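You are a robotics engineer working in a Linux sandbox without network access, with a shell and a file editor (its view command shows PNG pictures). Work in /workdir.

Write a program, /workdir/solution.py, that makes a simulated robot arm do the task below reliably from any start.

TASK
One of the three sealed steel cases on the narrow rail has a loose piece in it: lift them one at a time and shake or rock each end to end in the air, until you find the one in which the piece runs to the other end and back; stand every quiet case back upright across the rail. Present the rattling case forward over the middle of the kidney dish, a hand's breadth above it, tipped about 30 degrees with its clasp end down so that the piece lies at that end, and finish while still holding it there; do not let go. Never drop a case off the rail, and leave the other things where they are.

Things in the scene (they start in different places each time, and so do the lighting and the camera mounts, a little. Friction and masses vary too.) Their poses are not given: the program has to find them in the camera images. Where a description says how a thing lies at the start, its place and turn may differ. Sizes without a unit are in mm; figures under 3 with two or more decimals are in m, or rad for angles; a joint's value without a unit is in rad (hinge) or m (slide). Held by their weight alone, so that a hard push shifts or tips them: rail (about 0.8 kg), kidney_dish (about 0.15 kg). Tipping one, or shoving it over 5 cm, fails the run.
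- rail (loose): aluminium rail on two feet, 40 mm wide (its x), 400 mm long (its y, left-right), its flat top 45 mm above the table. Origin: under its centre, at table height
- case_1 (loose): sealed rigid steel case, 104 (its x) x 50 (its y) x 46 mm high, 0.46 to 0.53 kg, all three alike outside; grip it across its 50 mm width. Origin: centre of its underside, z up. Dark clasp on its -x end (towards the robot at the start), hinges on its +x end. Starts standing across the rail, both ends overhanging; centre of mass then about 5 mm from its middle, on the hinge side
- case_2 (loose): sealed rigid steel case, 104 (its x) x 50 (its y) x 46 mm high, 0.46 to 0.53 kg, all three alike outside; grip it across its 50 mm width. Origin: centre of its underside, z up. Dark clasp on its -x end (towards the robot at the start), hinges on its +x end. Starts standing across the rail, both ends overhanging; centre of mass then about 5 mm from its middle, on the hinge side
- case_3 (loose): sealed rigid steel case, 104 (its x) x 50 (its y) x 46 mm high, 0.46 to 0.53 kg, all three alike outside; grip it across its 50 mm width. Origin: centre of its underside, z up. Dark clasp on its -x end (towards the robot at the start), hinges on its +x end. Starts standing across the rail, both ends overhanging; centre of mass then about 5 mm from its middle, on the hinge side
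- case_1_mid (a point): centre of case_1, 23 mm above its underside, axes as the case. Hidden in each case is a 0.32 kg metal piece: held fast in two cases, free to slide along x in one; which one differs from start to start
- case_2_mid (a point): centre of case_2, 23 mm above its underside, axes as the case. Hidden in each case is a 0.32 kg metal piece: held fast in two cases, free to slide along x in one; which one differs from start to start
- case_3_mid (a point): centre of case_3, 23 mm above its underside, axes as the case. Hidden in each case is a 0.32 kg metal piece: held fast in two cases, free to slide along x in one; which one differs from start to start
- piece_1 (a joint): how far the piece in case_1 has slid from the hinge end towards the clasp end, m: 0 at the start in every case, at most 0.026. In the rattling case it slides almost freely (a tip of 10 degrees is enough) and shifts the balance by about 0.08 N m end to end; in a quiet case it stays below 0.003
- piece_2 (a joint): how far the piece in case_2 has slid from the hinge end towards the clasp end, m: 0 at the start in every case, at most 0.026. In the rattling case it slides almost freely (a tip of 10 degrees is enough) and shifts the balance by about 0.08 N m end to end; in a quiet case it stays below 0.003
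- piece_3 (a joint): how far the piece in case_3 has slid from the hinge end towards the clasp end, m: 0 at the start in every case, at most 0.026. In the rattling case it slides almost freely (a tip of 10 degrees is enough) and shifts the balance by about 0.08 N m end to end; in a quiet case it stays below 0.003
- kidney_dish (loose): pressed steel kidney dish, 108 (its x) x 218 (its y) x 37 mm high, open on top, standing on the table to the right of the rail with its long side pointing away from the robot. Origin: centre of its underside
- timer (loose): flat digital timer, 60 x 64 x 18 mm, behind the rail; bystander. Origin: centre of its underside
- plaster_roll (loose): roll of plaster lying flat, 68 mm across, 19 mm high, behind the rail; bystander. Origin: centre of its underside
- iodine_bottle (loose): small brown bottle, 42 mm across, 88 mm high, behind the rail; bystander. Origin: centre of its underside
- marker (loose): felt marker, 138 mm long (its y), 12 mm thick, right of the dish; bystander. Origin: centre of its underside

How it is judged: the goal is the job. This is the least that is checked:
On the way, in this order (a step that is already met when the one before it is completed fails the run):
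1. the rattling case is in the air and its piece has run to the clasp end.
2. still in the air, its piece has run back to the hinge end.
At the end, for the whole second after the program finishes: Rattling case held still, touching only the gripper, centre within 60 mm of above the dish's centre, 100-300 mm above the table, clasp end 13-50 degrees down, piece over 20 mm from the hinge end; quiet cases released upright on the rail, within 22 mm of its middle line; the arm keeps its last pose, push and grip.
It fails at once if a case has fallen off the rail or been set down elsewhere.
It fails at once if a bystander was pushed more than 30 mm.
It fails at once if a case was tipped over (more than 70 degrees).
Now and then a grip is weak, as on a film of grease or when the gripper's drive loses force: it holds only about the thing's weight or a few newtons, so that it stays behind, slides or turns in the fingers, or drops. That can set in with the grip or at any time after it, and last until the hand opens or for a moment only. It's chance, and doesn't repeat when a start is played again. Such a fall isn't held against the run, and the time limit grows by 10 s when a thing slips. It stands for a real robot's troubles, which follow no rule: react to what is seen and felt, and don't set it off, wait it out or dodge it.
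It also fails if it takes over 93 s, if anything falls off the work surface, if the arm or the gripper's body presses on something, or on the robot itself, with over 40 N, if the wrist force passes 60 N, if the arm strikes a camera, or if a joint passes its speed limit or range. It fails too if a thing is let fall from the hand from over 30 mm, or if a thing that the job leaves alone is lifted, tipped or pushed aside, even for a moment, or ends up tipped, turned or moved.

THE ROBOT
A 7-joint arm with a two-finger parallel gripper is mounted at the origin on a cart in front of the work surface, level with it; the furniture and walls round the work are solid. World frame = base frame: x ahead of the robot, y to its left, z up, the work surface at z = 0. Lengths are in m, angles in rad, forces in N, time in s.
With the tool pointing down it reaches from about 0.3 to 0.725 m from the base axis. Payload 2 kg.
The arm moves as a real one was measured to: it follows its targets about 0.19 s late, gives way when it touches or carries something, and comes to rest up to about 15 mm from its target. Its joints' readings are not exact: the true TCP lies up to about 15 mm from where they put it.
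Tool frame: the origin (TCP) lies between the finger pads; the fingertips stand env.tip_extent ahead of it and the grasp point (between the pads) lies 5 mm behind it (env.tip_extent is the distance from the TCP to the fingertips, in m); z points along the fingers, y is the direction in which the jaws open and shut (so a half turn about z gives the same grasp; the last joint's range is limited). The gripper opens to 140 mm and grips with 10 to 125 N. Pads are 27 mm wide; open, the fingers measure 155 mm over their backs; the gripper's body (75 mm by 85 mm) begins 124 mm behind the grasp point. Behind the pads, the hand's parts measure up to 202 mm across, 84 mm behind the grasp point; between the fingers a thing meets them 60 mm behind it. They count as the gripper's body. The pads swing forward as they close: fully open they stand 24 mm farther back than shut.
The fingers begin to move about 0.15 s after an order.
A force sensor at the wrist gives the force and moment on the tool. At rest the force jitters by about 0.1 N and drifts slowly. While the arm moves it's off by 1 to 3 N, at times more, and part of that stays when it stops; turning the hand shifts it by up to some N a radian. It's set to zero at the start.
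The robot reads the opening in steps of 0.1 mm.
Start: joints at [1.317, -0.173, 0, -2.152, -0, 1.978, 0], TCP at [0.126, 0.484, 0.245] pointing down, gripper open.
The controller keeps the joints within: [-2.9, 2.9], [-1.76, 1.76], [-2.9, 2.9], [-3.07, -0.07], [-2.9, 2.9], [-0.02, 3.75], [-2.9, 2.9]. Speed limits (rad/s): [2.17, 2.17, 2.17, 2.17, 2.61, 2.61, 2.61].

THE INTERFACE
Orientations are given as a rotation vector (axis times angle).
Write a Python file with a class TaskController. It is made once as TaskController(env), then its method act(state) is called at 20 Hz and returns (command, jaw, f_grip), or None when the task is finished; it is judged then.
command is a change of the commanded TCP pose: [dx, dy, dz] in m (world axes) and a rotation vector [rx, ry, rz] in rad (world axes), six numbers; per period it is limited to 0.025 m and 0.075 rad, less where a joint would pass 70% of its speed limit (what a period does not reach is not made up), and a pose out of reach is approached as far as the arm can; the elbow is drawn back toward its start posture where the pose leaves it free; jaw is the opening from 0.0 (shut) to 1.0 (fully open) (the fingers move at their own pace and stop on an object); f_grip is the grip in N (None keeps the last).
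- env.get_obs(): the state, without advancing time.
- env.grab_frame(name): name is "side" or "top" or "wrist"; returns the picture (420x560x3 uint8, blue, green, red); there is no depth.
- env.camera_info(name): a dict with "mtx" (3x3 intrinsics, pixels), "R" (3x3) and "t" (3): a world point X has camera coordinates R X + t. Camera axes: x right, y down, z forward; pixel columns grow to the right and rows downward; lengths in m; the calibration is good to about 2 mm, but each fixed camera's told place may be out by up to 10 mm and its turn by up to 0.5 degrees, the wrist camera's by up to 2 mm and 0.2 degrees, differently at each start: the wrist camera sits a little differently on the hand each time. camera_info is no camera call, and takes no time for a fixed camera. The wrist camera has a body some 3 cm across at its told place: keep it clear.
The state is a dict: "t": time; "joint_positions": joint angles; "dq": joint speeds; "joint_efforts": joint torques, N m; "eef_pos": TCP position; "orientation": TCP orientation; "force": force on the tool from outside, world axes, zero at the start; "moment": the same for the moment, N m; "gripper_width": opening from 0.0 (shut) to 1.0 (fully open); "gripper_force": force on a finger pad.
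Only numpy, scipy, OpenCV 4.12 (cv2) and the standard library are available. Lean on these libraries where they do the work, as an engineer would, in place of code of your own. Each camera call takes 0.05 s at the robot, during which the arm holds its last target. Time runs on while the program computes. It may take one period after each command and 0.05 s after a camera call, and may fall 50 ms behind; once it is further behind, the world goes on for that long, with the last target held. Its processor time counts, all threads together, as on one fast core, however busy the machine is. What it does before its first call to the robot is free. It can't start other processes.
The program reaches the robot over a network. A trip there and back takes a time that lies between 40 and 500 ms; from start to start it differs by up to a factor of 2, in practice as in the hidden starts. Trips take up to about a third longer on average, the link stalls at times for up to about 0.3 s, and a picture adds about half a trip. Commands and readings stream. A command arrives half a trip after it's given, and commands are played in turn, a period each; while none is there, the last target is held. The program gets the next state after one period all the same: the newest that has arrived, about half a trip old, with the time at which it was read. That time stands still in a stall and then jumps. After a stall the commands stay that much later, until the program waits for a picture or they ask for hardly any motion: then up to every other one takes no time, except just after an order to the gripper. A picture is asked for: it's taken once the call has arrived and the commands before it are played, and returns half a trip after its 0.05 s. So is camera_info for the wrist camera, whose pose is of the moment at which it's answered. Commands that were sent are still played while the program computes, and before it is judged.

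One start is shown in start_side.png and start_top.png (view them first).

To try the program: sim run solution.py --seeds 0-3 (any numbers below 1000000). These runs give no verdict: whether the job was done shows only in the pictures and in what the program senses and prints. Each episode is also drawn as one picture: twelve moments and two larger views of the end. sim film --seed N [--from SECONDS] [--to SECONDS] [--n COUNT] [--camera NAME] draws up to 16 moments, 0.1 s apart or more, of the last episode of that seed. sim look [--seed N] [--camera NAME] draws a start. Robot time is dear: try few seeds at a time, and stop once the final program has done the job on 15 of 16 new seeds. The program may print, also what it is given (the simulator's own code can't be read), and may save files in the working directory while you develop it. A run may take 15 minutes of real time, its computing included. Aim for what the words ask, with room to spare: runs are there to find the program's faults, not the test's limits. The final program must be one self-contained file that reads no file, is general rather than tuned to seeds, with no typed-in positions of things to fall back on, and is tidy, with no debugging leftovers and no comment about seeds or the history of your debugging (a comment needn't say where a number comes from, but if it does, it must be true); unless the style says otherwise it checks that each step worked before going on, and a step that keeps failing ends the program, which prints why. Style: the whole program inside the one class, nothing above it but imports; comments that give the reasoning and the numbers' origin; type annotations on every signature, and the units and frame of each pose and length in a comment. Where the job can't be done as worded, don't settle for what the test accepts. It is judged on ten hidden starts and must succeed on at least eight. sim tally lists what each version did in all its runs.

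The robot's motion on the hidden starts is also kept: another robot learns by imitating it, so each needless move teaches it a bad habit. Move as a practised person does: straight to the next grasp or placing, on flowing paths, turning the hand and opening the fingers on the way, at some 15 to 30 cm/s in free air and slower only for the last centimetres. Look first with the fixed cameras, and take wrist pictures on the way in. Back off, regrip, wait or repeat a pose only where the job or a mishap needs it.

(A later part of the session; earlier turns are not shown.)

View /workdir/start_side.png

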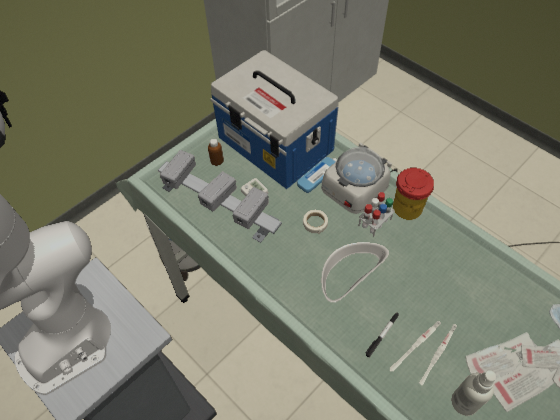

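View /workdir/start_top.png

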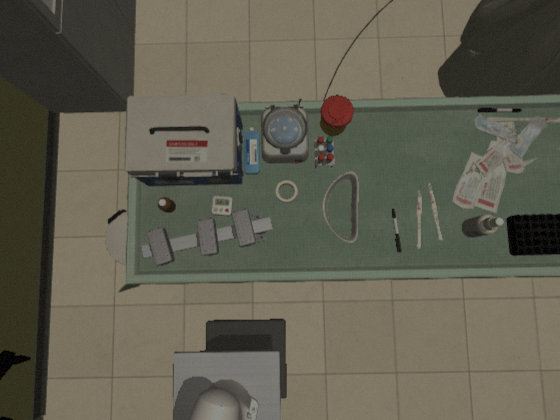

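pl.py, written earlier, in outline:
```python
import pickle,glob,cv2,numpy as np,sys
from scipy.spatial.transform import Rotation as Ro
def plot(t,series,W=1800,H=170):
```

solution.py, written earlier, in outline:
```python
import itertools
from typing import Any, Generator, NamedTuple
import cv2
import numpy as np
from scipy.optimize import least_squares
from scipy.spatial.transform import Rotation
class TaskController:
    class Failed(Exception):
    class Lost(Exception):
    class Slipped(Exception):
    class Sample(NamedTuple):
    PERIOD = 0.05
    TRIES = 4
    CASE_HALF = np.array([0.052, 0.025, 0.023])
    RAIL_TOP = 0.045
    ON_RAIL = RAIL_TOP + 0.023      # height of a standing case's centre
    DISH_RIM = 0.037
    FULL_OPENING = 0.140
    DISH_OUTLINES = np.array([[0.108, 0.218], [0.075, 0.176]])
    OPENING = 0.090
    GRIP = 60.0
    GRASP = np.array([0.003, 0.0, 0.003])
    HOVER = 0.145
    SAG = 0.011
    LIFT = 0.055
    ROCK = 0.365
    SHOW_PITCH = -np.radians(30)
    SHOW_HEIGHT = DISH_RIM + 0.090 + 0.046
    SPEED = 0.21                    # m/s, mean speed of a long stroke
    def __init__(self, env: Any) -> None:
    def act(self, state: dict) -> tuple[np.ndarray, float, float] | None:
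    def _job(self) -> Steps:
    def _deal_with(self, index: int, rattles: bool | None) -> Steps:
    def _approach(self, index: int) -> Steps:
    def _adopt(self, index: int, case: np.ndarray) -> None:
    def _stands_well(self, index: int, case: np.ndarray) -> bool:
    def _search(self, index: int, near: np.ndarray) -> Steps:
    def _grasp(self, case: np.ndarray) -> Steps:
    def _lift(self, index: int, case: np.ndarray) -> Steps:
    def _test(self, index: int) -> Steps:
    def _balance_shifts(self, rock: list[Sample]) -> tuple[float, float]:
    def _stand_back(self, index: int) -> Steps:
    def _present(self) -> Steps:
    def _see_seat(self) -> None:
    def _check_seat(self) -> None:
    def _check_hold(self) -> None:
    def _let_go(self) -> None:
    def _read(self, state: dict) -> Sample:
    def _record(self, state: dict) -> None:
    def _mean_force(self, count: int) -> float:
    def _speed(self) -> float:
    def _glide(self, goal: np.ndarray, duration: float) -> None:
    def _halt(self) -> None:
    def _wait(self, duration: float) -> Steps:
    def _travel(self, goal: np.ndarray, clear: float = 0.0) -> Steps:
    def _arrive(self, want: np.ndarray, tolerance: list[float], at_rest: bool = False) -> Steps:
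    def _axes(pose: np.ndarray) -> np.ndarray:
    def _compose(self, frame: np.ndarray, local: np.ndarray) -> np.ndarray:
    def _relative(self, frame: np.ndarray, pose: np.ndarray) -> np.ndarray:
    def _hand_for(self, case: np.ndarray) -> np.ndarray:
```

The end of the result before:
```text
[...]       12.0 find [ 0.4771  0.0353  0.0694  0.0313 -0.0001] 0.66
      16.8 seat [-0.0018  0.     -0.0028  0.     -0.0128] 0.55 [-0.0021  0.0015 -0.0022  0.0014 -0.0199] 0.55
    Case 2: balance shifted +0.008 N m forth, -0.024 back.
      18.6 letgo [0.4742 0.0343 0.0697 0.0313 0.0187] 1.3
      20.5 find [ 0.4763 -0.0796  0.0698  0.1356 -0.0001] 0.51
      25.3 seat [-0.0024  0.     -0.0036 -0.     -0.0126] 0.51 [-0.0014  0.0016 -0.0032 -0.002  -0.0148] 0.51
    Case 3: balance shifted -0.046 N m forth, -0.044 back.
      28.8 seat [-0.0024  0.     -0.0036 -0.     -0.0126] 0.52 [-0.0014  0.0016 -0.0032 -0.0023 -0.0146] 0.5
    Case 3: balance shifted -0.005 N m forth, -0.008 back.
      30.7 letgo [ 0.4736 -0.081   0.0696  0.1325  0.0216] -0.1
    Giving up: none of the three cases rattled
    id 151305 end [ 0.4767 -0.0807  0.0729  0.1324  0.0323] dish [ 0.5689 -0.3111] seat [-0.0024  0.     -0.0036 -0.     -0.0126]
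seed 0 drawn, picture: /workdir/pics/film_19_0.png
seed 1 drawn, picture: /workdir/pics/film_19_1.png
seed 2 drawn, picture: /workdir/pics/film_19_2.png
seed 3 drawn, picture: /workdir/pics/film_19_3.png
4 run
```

```bash
cd /workdir; cat > an3.py <<'E'
from pl import *
from solution import TaskController as T
np.set_printoptions(precision=3,suppress=True,linewidth=200)
c=T(None); O=[]
for f in sorted(glob.glob('r/*')):
    D=pickle.load(open(f,'rb'))
    P=[p for p in D['pics'] if p[5]=='_present'][:1]
    for p in P: O.append(np.vstack([p[1],cv2.cvtColor((c._greenness(p[1])*255).astype('u1'),cv2.COLOR_GRAY2BGR)]))
    A=load(f); v=np.abs(A['dq'])/[2.17, 2.17, 2.17, 2.17, 2.61, 2.61, 2.61]
    print(f,{str(k):(v[A['tag']==k].max().round(2),int(v[A['tag']==k].max(0).argmax())) for k in set(A['tag'])})
cv2.imwrite('o2.png',np.hstack(O))
O=[]
for f in sorted(glob.glob('r/*')):
    A=load(f); u=np.r_[True,np.diff(A['t'])>.02]; A={k:v[u] for k,v in A.items()}
    t=A['t']; p=A['e'][:,1]; g=np.sin(p)
    acc=A['R'].inv().apply(np.gradient(np.gradient(A['eef_pos'],t,axis=0),t,axis=0))[:,0]; al=np.gradient(np.gradient(p,t),t)
    idx=np.nonzero(A['tag']=='_test')[0]
    for s in np.split(idx,np.nonzero(np.diff(idx)>1)[0]+1):
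        s=np.arange(s[0],s[0]+75); r=(A['M'][:,1]-3.82*g+.43*acc+.031*al)[s]; r-=np.median(r[:8])
        O.append(plot(t[s],[(f,[p[s]*.4,np.clip(r,-.15,.15),.08+0*r,np.r_[np.diff(t[s]),.05]-.2])],W=600,H=330))
O+=[O[0]*0]*(-len(O)%3)
cv2.imwrite('o1.png',np.vstack([np.hstack(O[i:i+3]) for i in range(0,len(O),3)]))
E
python3 an3.py
```

View /workdir/o1.png

View /workdir/o2.png

```text
r/136400.pkl {'': (np.float64(0.01), 0), '_approach': (np.float64(0.22), 0), '_test': (np.float64(0.5), 3), '_present': (np.float64(0.71), 6), '_stand_back': (np.float64(0.38), 3), '_lift': (np.float64(0.16), 5), '_grasp': (np.float64(0.16), 5)}
r/142036.pkl {'': (np.float64(0.04), 2), '_approach': (np.float64(0.24), 5), '_test': (np.float64(0.52), 3), '_present': (np.float64(0.7), 6), '_search': (np.float64(0.13), 5), '_stand_back': (np.float64(0.7), 6), '_lift': (np.float64(0.15), 5), '_grasp': (np.float64(0.15), 5)}
r/144284.pkl {'': (np.float64(0.04), 2), '_approach': (np.float64(0.23), 6), '_test': (np.float64(0.53), 3), '_present': (np.float64(0.48), 6), '_stand_back': (np.float64(0.71), 6), '_lift': (np.float64(0.16), 5), '_grasp': (np.float64(0.16), 1)}
r/151305.pkl {'': (np.float64(0.01), 5), '_approach': (np.float64(0.3), 6), '_test': (np.float64(0.53), 3), '_stand_back': (np.float64(0.41), 3), '_lift': (np.float64(0.16), 5), '_grasp': (np.float64(0.16), 1)}
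```

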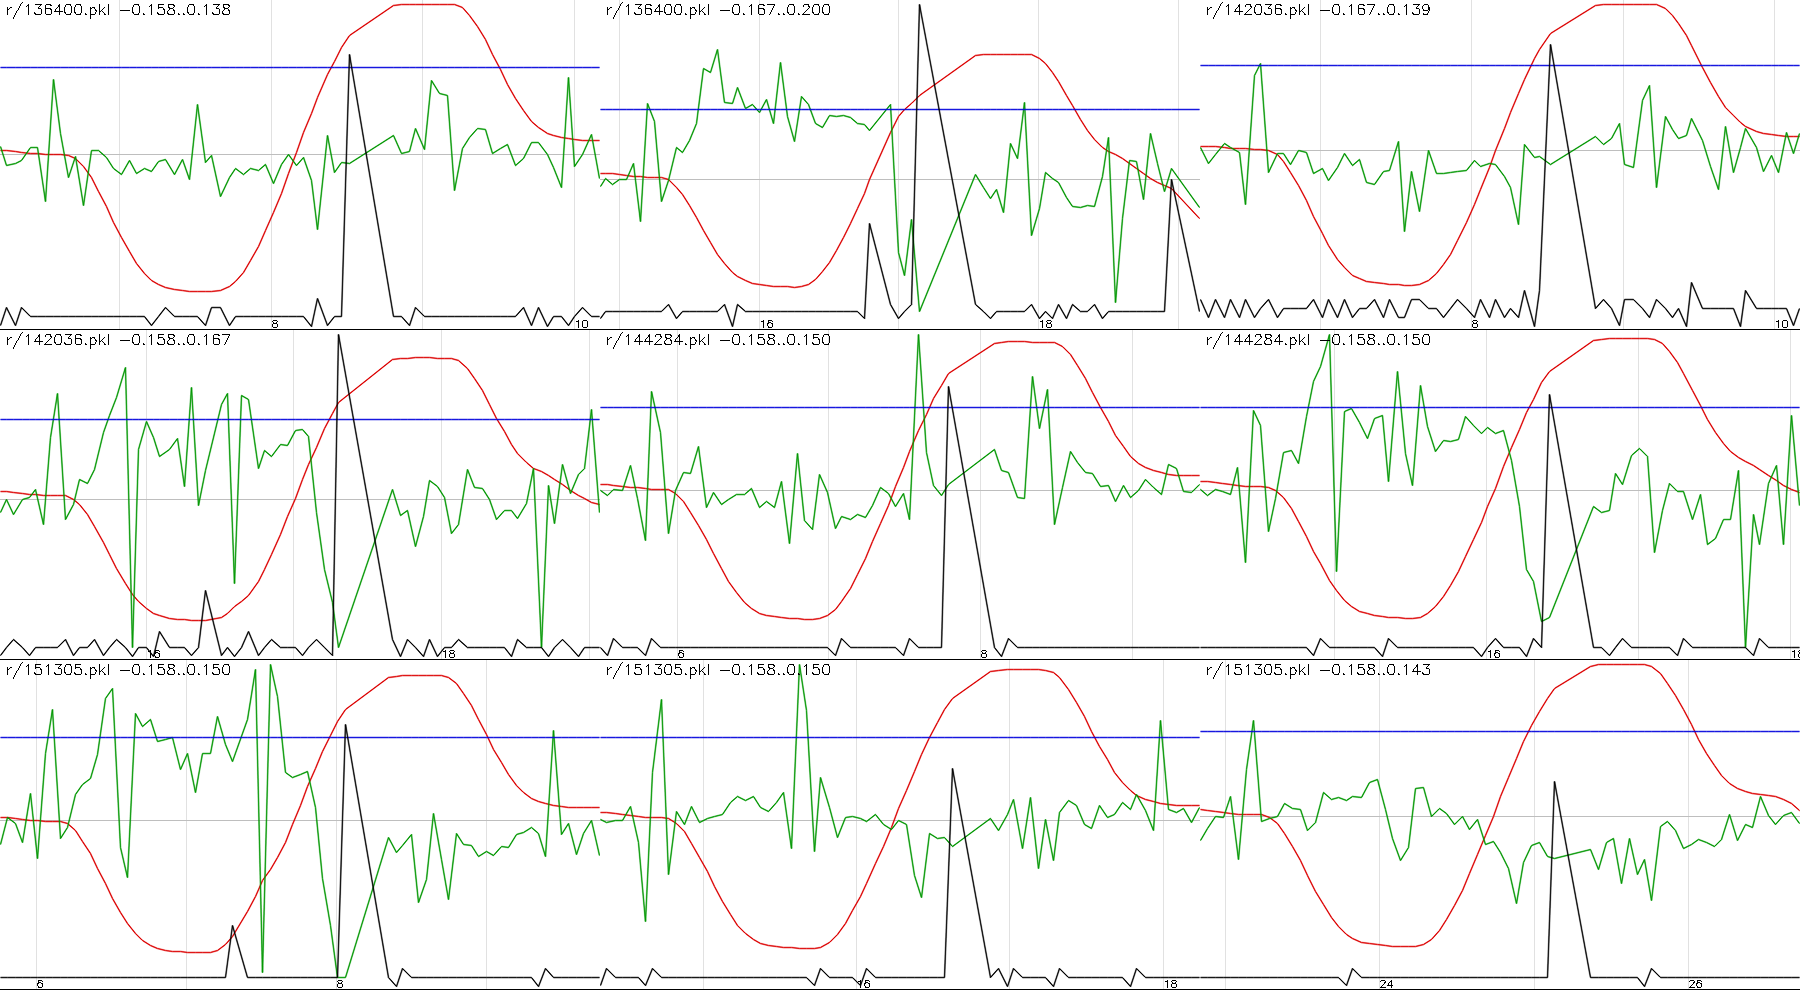

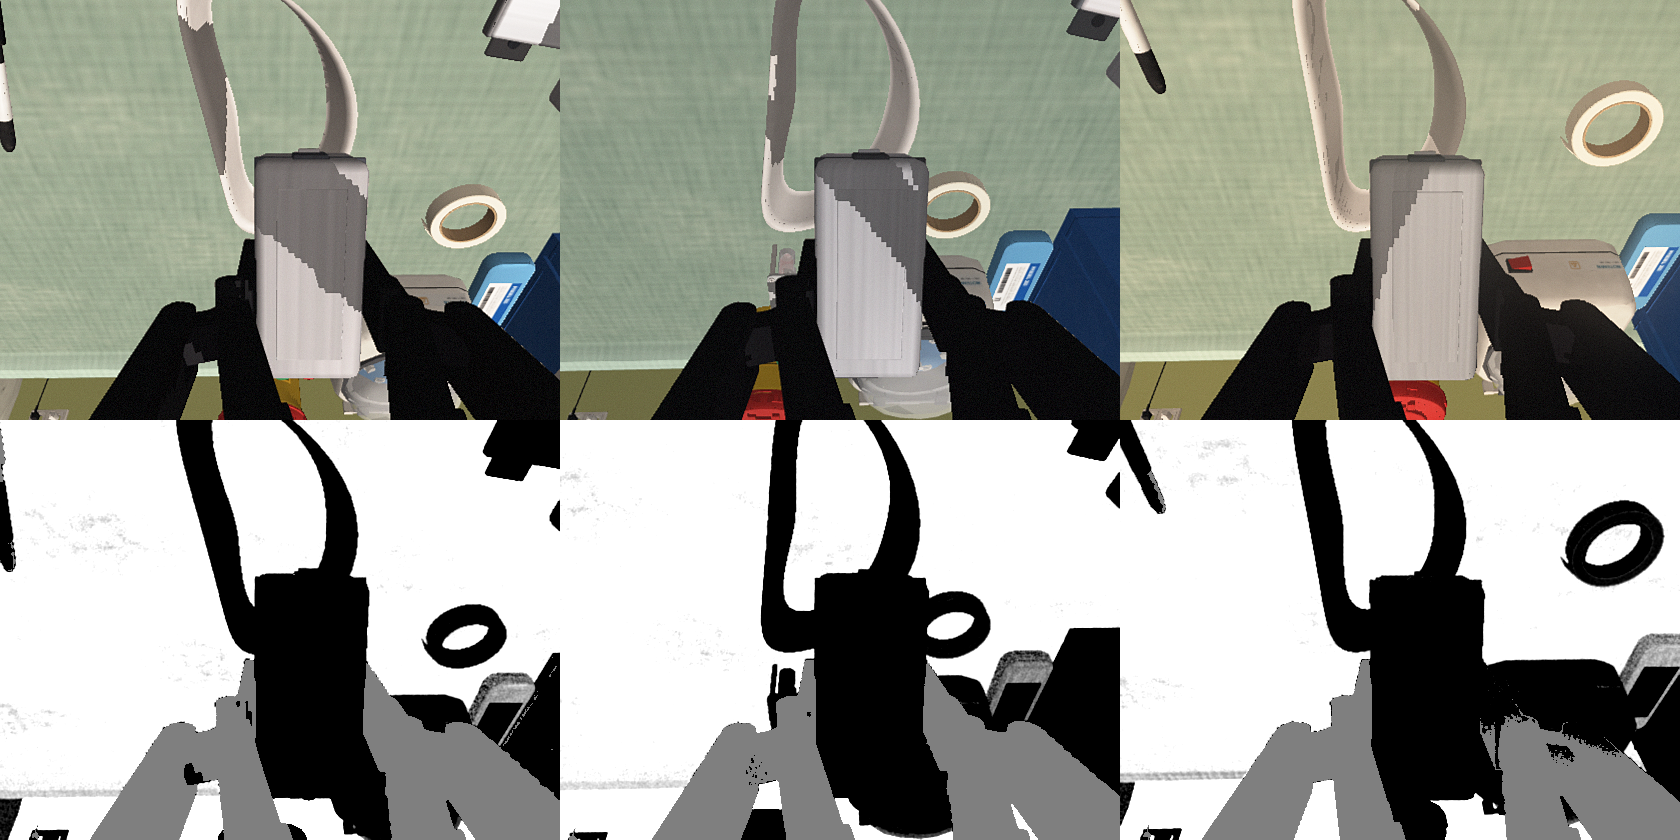

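```bash
cd /workdir; cat > an4.py <<'E'
from pl import *
from scipy.optimize import least_squares
np.set_printoptions(precision=3,suppress=True,linewidth=200)
for f in sorted(glob.glob('r/*')):
    A=load(f); u=np.r_[True,np.diff(A['t'])>.02]; A={k:v[u] for k,v in A.items()}
    idx=np.nonzero(A['tag']=='_test')[0]
    for s in np.split(idx,np.nonzero(np.diff(idx)>1)[0]+1):
        s=s[:64]; t=A['t'][s]; p=A['e'][s,1]; y=-A['M'][s,1]
        acc=A['R'][s].inv().apply(np.gradient(np.gradient(A['eef_pos'][s],t,axis=0),t,axis=0))[:,0]; al=np.gradient(np.gradient(p,t),t)
        n=np.arange(len(t)); lo,hi=p.argmin(),p.argmax()
        a=(n<lo)&(p>-.05); b=(n<hi)&((p<p[lo]+.03)|(n>lo)&(p<.03)); c=(n>hi)|(n>lo)&(p>p[hi]-.03)
        k=a|b|c; out=[]
        for wt in (1,):
          for tie in (0,1,10):
            X=np.c_[a,b,c,np.sin(p),acc,al][k]; 
            P=np.zeros((4,6)); P[:3,3:]=np.diag(.02/np.array([.08,.02,.004])); P[3,[0,2]]=tie,-tie; py=P@[0,0,0,-3.8,.43,.031]
            f_=lambda w:np.r_[X@w-y[k],np.tile(P@w-py,2)]
            w=least_squares(f_,np.r_[[np.median(y[a])]*3,-3.8,.43,.031],loss='soft_l1',f_scale=.01).x
            out.append(np.r_[w[0]-w[1],w[2]-w[1],w[3]])
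        print(f,*out,w[4:],A['joint_positions'][s[lo]], np.ptp(A['joint_positions'][s],axis=0))
    m=np.nonzero(A['tag']=='_present')[0]
    if len(m): print(A['joint_positions'][m[:55:9]])
E
python3 an4.py
```

```text
r/136400.pkl [-0.008 -0.026 -3.816] [-0.007 -0.012 -3.834] [-0.006 -0.006 -3.843] [0.433 0.031] [ 0.286 -0.186  0.013 -2.603 -0.391  2.645  0.899] [0.152 0.476 0.157 0.735 0.542 0.816 0.537]
r/136400.pkl [ 0.059  0.056 -3.771] [ 0.06   0.059 -3.775] [ 0.06   0.06  -3.777] [0.432 0.031] [-0.019 -0.339  0.04  -2.777 -0.17   2.727  0.416] [0.078 0.547 0.112 0.795 0.231 0.893 0.238]
[[-0.004  0.194 -0.051 -2.     0.061  1.867  0.178]
 [-0.002 -0.046 -0.021 -2.306  0.026  2.184  0.21 ]
 [-0.019 -0.188 -0.046 -2.351 -0.009  2.189  0.177]
 [-0.121 -0.221 -0.278 -2.475  0.034  2.531 -0.309]
 [-0.099 -0.118 -0.55  -2.419  0.505  2.652 -1.037]
 [-0.122 -0.059 -0.529 -2.373  0.614  2.652 -1.153]]
r/142036.pkl [-0.014 -0.024 -3.83 ] [-0.013 -0.016 -3.841] [-0.013 -0.013 -3.846] [0.432 0.031] [ 0.449 -0.05  -0.049 -2.447 -0.381  2.634  0.857] [0.165 0.491 0.082 0.813 0.522 0.888 0.492]
r/142036.pkl [ 0.052  0.061 -3.808] [ 0.051  0.054 -3.799] [ 0.051  0.051 -3.794] [0.435 0.031] [ 0.123 -0.22   0.067 -2.639 -0.312  2.665  0.762] [0.084 0.502 0.125 0.763 0.437 0.85  0.442]
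[[ 0.102  0.269 -0.047 -1.895  0.124  1.849  0.32 ]
 [ 0.131  0.041 -0.011 -2.199  0.038  2.167  0.404]
 [ 0.12  -0.093 -0.028 -2.245 -0.006  2.167  0.393]
 [ 0.    -0.161 -0.195 -2.403 -0.046  2.472  0.02 ]
 [-0.016 -0.13  -0.47  -2.444  0.34   2.709 -0.724]
 [-0.018 -0.062 -0.509 -2.391  0.565  2.712 -1.002]
 [-0.092 -0.058 -0.433 -2.388  0.58   2.712 -1.013]]
r/144284.pkl [-0.016 -0.034 -3.815] [-0.014 -0.02  -3.833] [-0.014 -0.014 -3.841] [0.436 0.031] [ 0.405 -0.272 -0.032 -2.718 -0.198  2.74   0.386] [0.12  0.543 0.126 0.825 0.256 0.932 0.242]
r/144284.pkl [ 0.053  0.053 -3.806] [ 0.053  0.053 -3.806] [ 0.053  0.053 -3.806] [0.432 0.031] [ 0.136 -0.296 -0.071 -2.742  0.024  2.751 -0.138] [0.038 0.559 0.05  0.838 0.035 0.947 0.051]
[[ 0.123  0.247 -0.029 -1.925 -0.011  1.839 -0.096]
 [ 0.111  0.002 -0.029 -2.248 -0.011  2.171 -0.096]
 [ 0.084 -0.131 -0.042 -2.289 -0.011  2.168 -0.118]
 [-0.035 -0.148 -0.188 -2.352  0.021  2.356 -0.346]
 [-0.158 -0.053 -0.363 -2.323  0.365  2.57  -0.834]
 [-0.278  0.102 -0.361 -2.182  0.655  2.587 -1.14 ]
 [-0.344  0.121 -0.295 -2.161  0.672  2.587 -1.155]]
r/151305.pkl [ 0.059  0.081 -3.789] [ 0.054  0.058 -3.759] [ 0.052  0.052 -3.749] [0.431 0.03 ] [ 0.374 -0.229  0.013 -2.657 -0.324  2.691  0.709] [0.13  0.509 0.151 0.777 0.438 0.872 0.431]
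r/151305.pkl [-0.001 -0.018 -3.773] [ 0.    -0.006 -3.789] [ 0.001  0.001 -3.797] [0.433 0.031] [ 0.108 -0.317 -0.034 -2.759 -0.039  2.748  0.069] [0.051 0.563 0.044 0.835 0.037 0.94  0.026]
r/151305.pkl [-0.019 -0.016 -3.732] [-0.02  -0.018 -3.728] [-0.02  -0.02  -3.725] [0.429 0.031] [-0.101 -0.295 -0.111 -2.72   0.161  2.709 -0.481] [0.04  0.54  0.117 0.798 0.235 0.894 0.255]
```

```bash
cd /workdir; cat > an5.py <<'E'
from pl import *
from scipy.optimize import least_squares
np.set_printoptions(precision=4,suppress=True,linewidth=200)
for f in sorted(glob.glob('r/*')+glob.glob('e/rock*')):
    A=load(f); u=np.r_[True,np.diff(A['t'])>.02]; A={k:v[u] for k,v in A.items()}
    idx=np.nonzero((A['tag']=='_test')|(A['tag']=='rock'))[0]
    for s in np.split(idx,np.nonzero(np.diff(idx)>1)[0]+1):
        s=np.arange(s[0],s[0]+(76 if f[0]=='r' else 92)); t=A['t'][s]; p=A['e'][s,1]; y=-A['M'][s,1]
        a3=A['R'][s].inv().apply(np.gradient(np.gradient(A['eef_pos'][s],t,axis=0),t,axis=0)); acc=a3[:,0]; om=np.gradient(p,t); al=np.gradient(om,t)
        n=np.arange(len(t)); lo,hi=p.argmin(),p.argmax()
        a=(n<lo)&(p>-.05); b=(n<hi)&((p<p[lo]+.03)|(n>lo)&(p<.03)); c=(n>hi)|(n>lo)&(p>p[hi]-.03)
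        k=a|b|c; out=[]
        for F in ([],[om]):
            X=np.column_stack([np.ones(len(t)),-1.*b,np.sin(p),acc,al]+F)[k]
            r=least_squares(lambda w:X@w-y[k],np.linalg.lstsq(X,y[k],rcond=None)[0],loss='soft_l1',f_scale=.007); out.append(np.r_[r.x[1:],np.median(abs(r.fun))])
        print(f[:8],*out)
E
python3 an5.py
```

```text
e/rock_1 [ 0.0004 -3.8857  0.4263  0.0308  0.0065] [ 0.0102 -3.9003  0.4126  0.0299  0.013   0.0065]
e/rock_1 [ 0.0763 -3.8792  0.4282  0.0245  0.0063] [ 0.0795 -3.8832  0.4241  0.0244  0.0047  0.0065]
e/rock_1 [-0.0034 -3.7365  0.4256  0.0337  0.0061] [ 0.0023 -3.7459  0.4167  0.033   0.0083  0.0059]
e/rock_1 [ 0.0026 -3.848   0.4459  0.0351  0.0069] [ 0.009  -3.8588  0.4375  0.0346  0.009   0.0062]
e/rock_1 [ 0.0695 -3.7937  0.4344  0.0372  0.0067] [ 0.069  -3.793   0.4351  0.0372 -0.0007  0.0067]
e/rock_1 [-0.0003 -3.8562  0.4502  0.0306  0.0064] [ 0.0103 -3.8712  0.4405  0.0299  0.0123  0.0059]
r/136400 [ 0.0024 -3.8667  0.4352  0.0312  0.0092] [ 0.0084 -3.8734  0.4318  0.0308  0.0076  0.0091]
r/136400 [ 0.0526 -3.7488  0.4331  0.0332  0.0159] [ 0.0545 -3.7521  0.4318  0.033   0.0017  0.0154]
r/142036 [-0.0052 -3.8659  0.4307  0.0316  0.0083] [ 0.0001 -3.8742  0.4258  0.0308  0.0066  0.009 ]
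r/142036 [ 0.0557 -3.7947  0.4473  0.0341  0.0177] [ 0.0522 -3.7891  0.4511  0.0344 -0.0044  0.0166]
r/144284 [-0.002  -3.8679  0.4368  0.0328  0.0113] [ 0.0048 -3.8799  0.4268  0.0321  0.0097  0.0095]
r/144284 [ 0.0643 -3.7697  0.4592  0.0382  0.0168] [ 0.0582 -3.7624  0.4632  0.0391 -0.0073  0.0179]
r/151305 [ 0.0614 -3.7535  0.4211  0.0313  0.0122] [ 0.0603 -3.752   0.4223  0.0314 -0.0021  0.0132]
r/151305 [-0.0049 -3.8017  0.433   0.0296  0.0085] [ 0.0096 -3.821   0.424   0.0289  0.0167  0.0074]
r/151305 [-0.0219 -3.7041  0.4272  0.0324  0.009 ] [-0.0136 -3.7155  0.4205  0.032   0.0089  0.0094]
```

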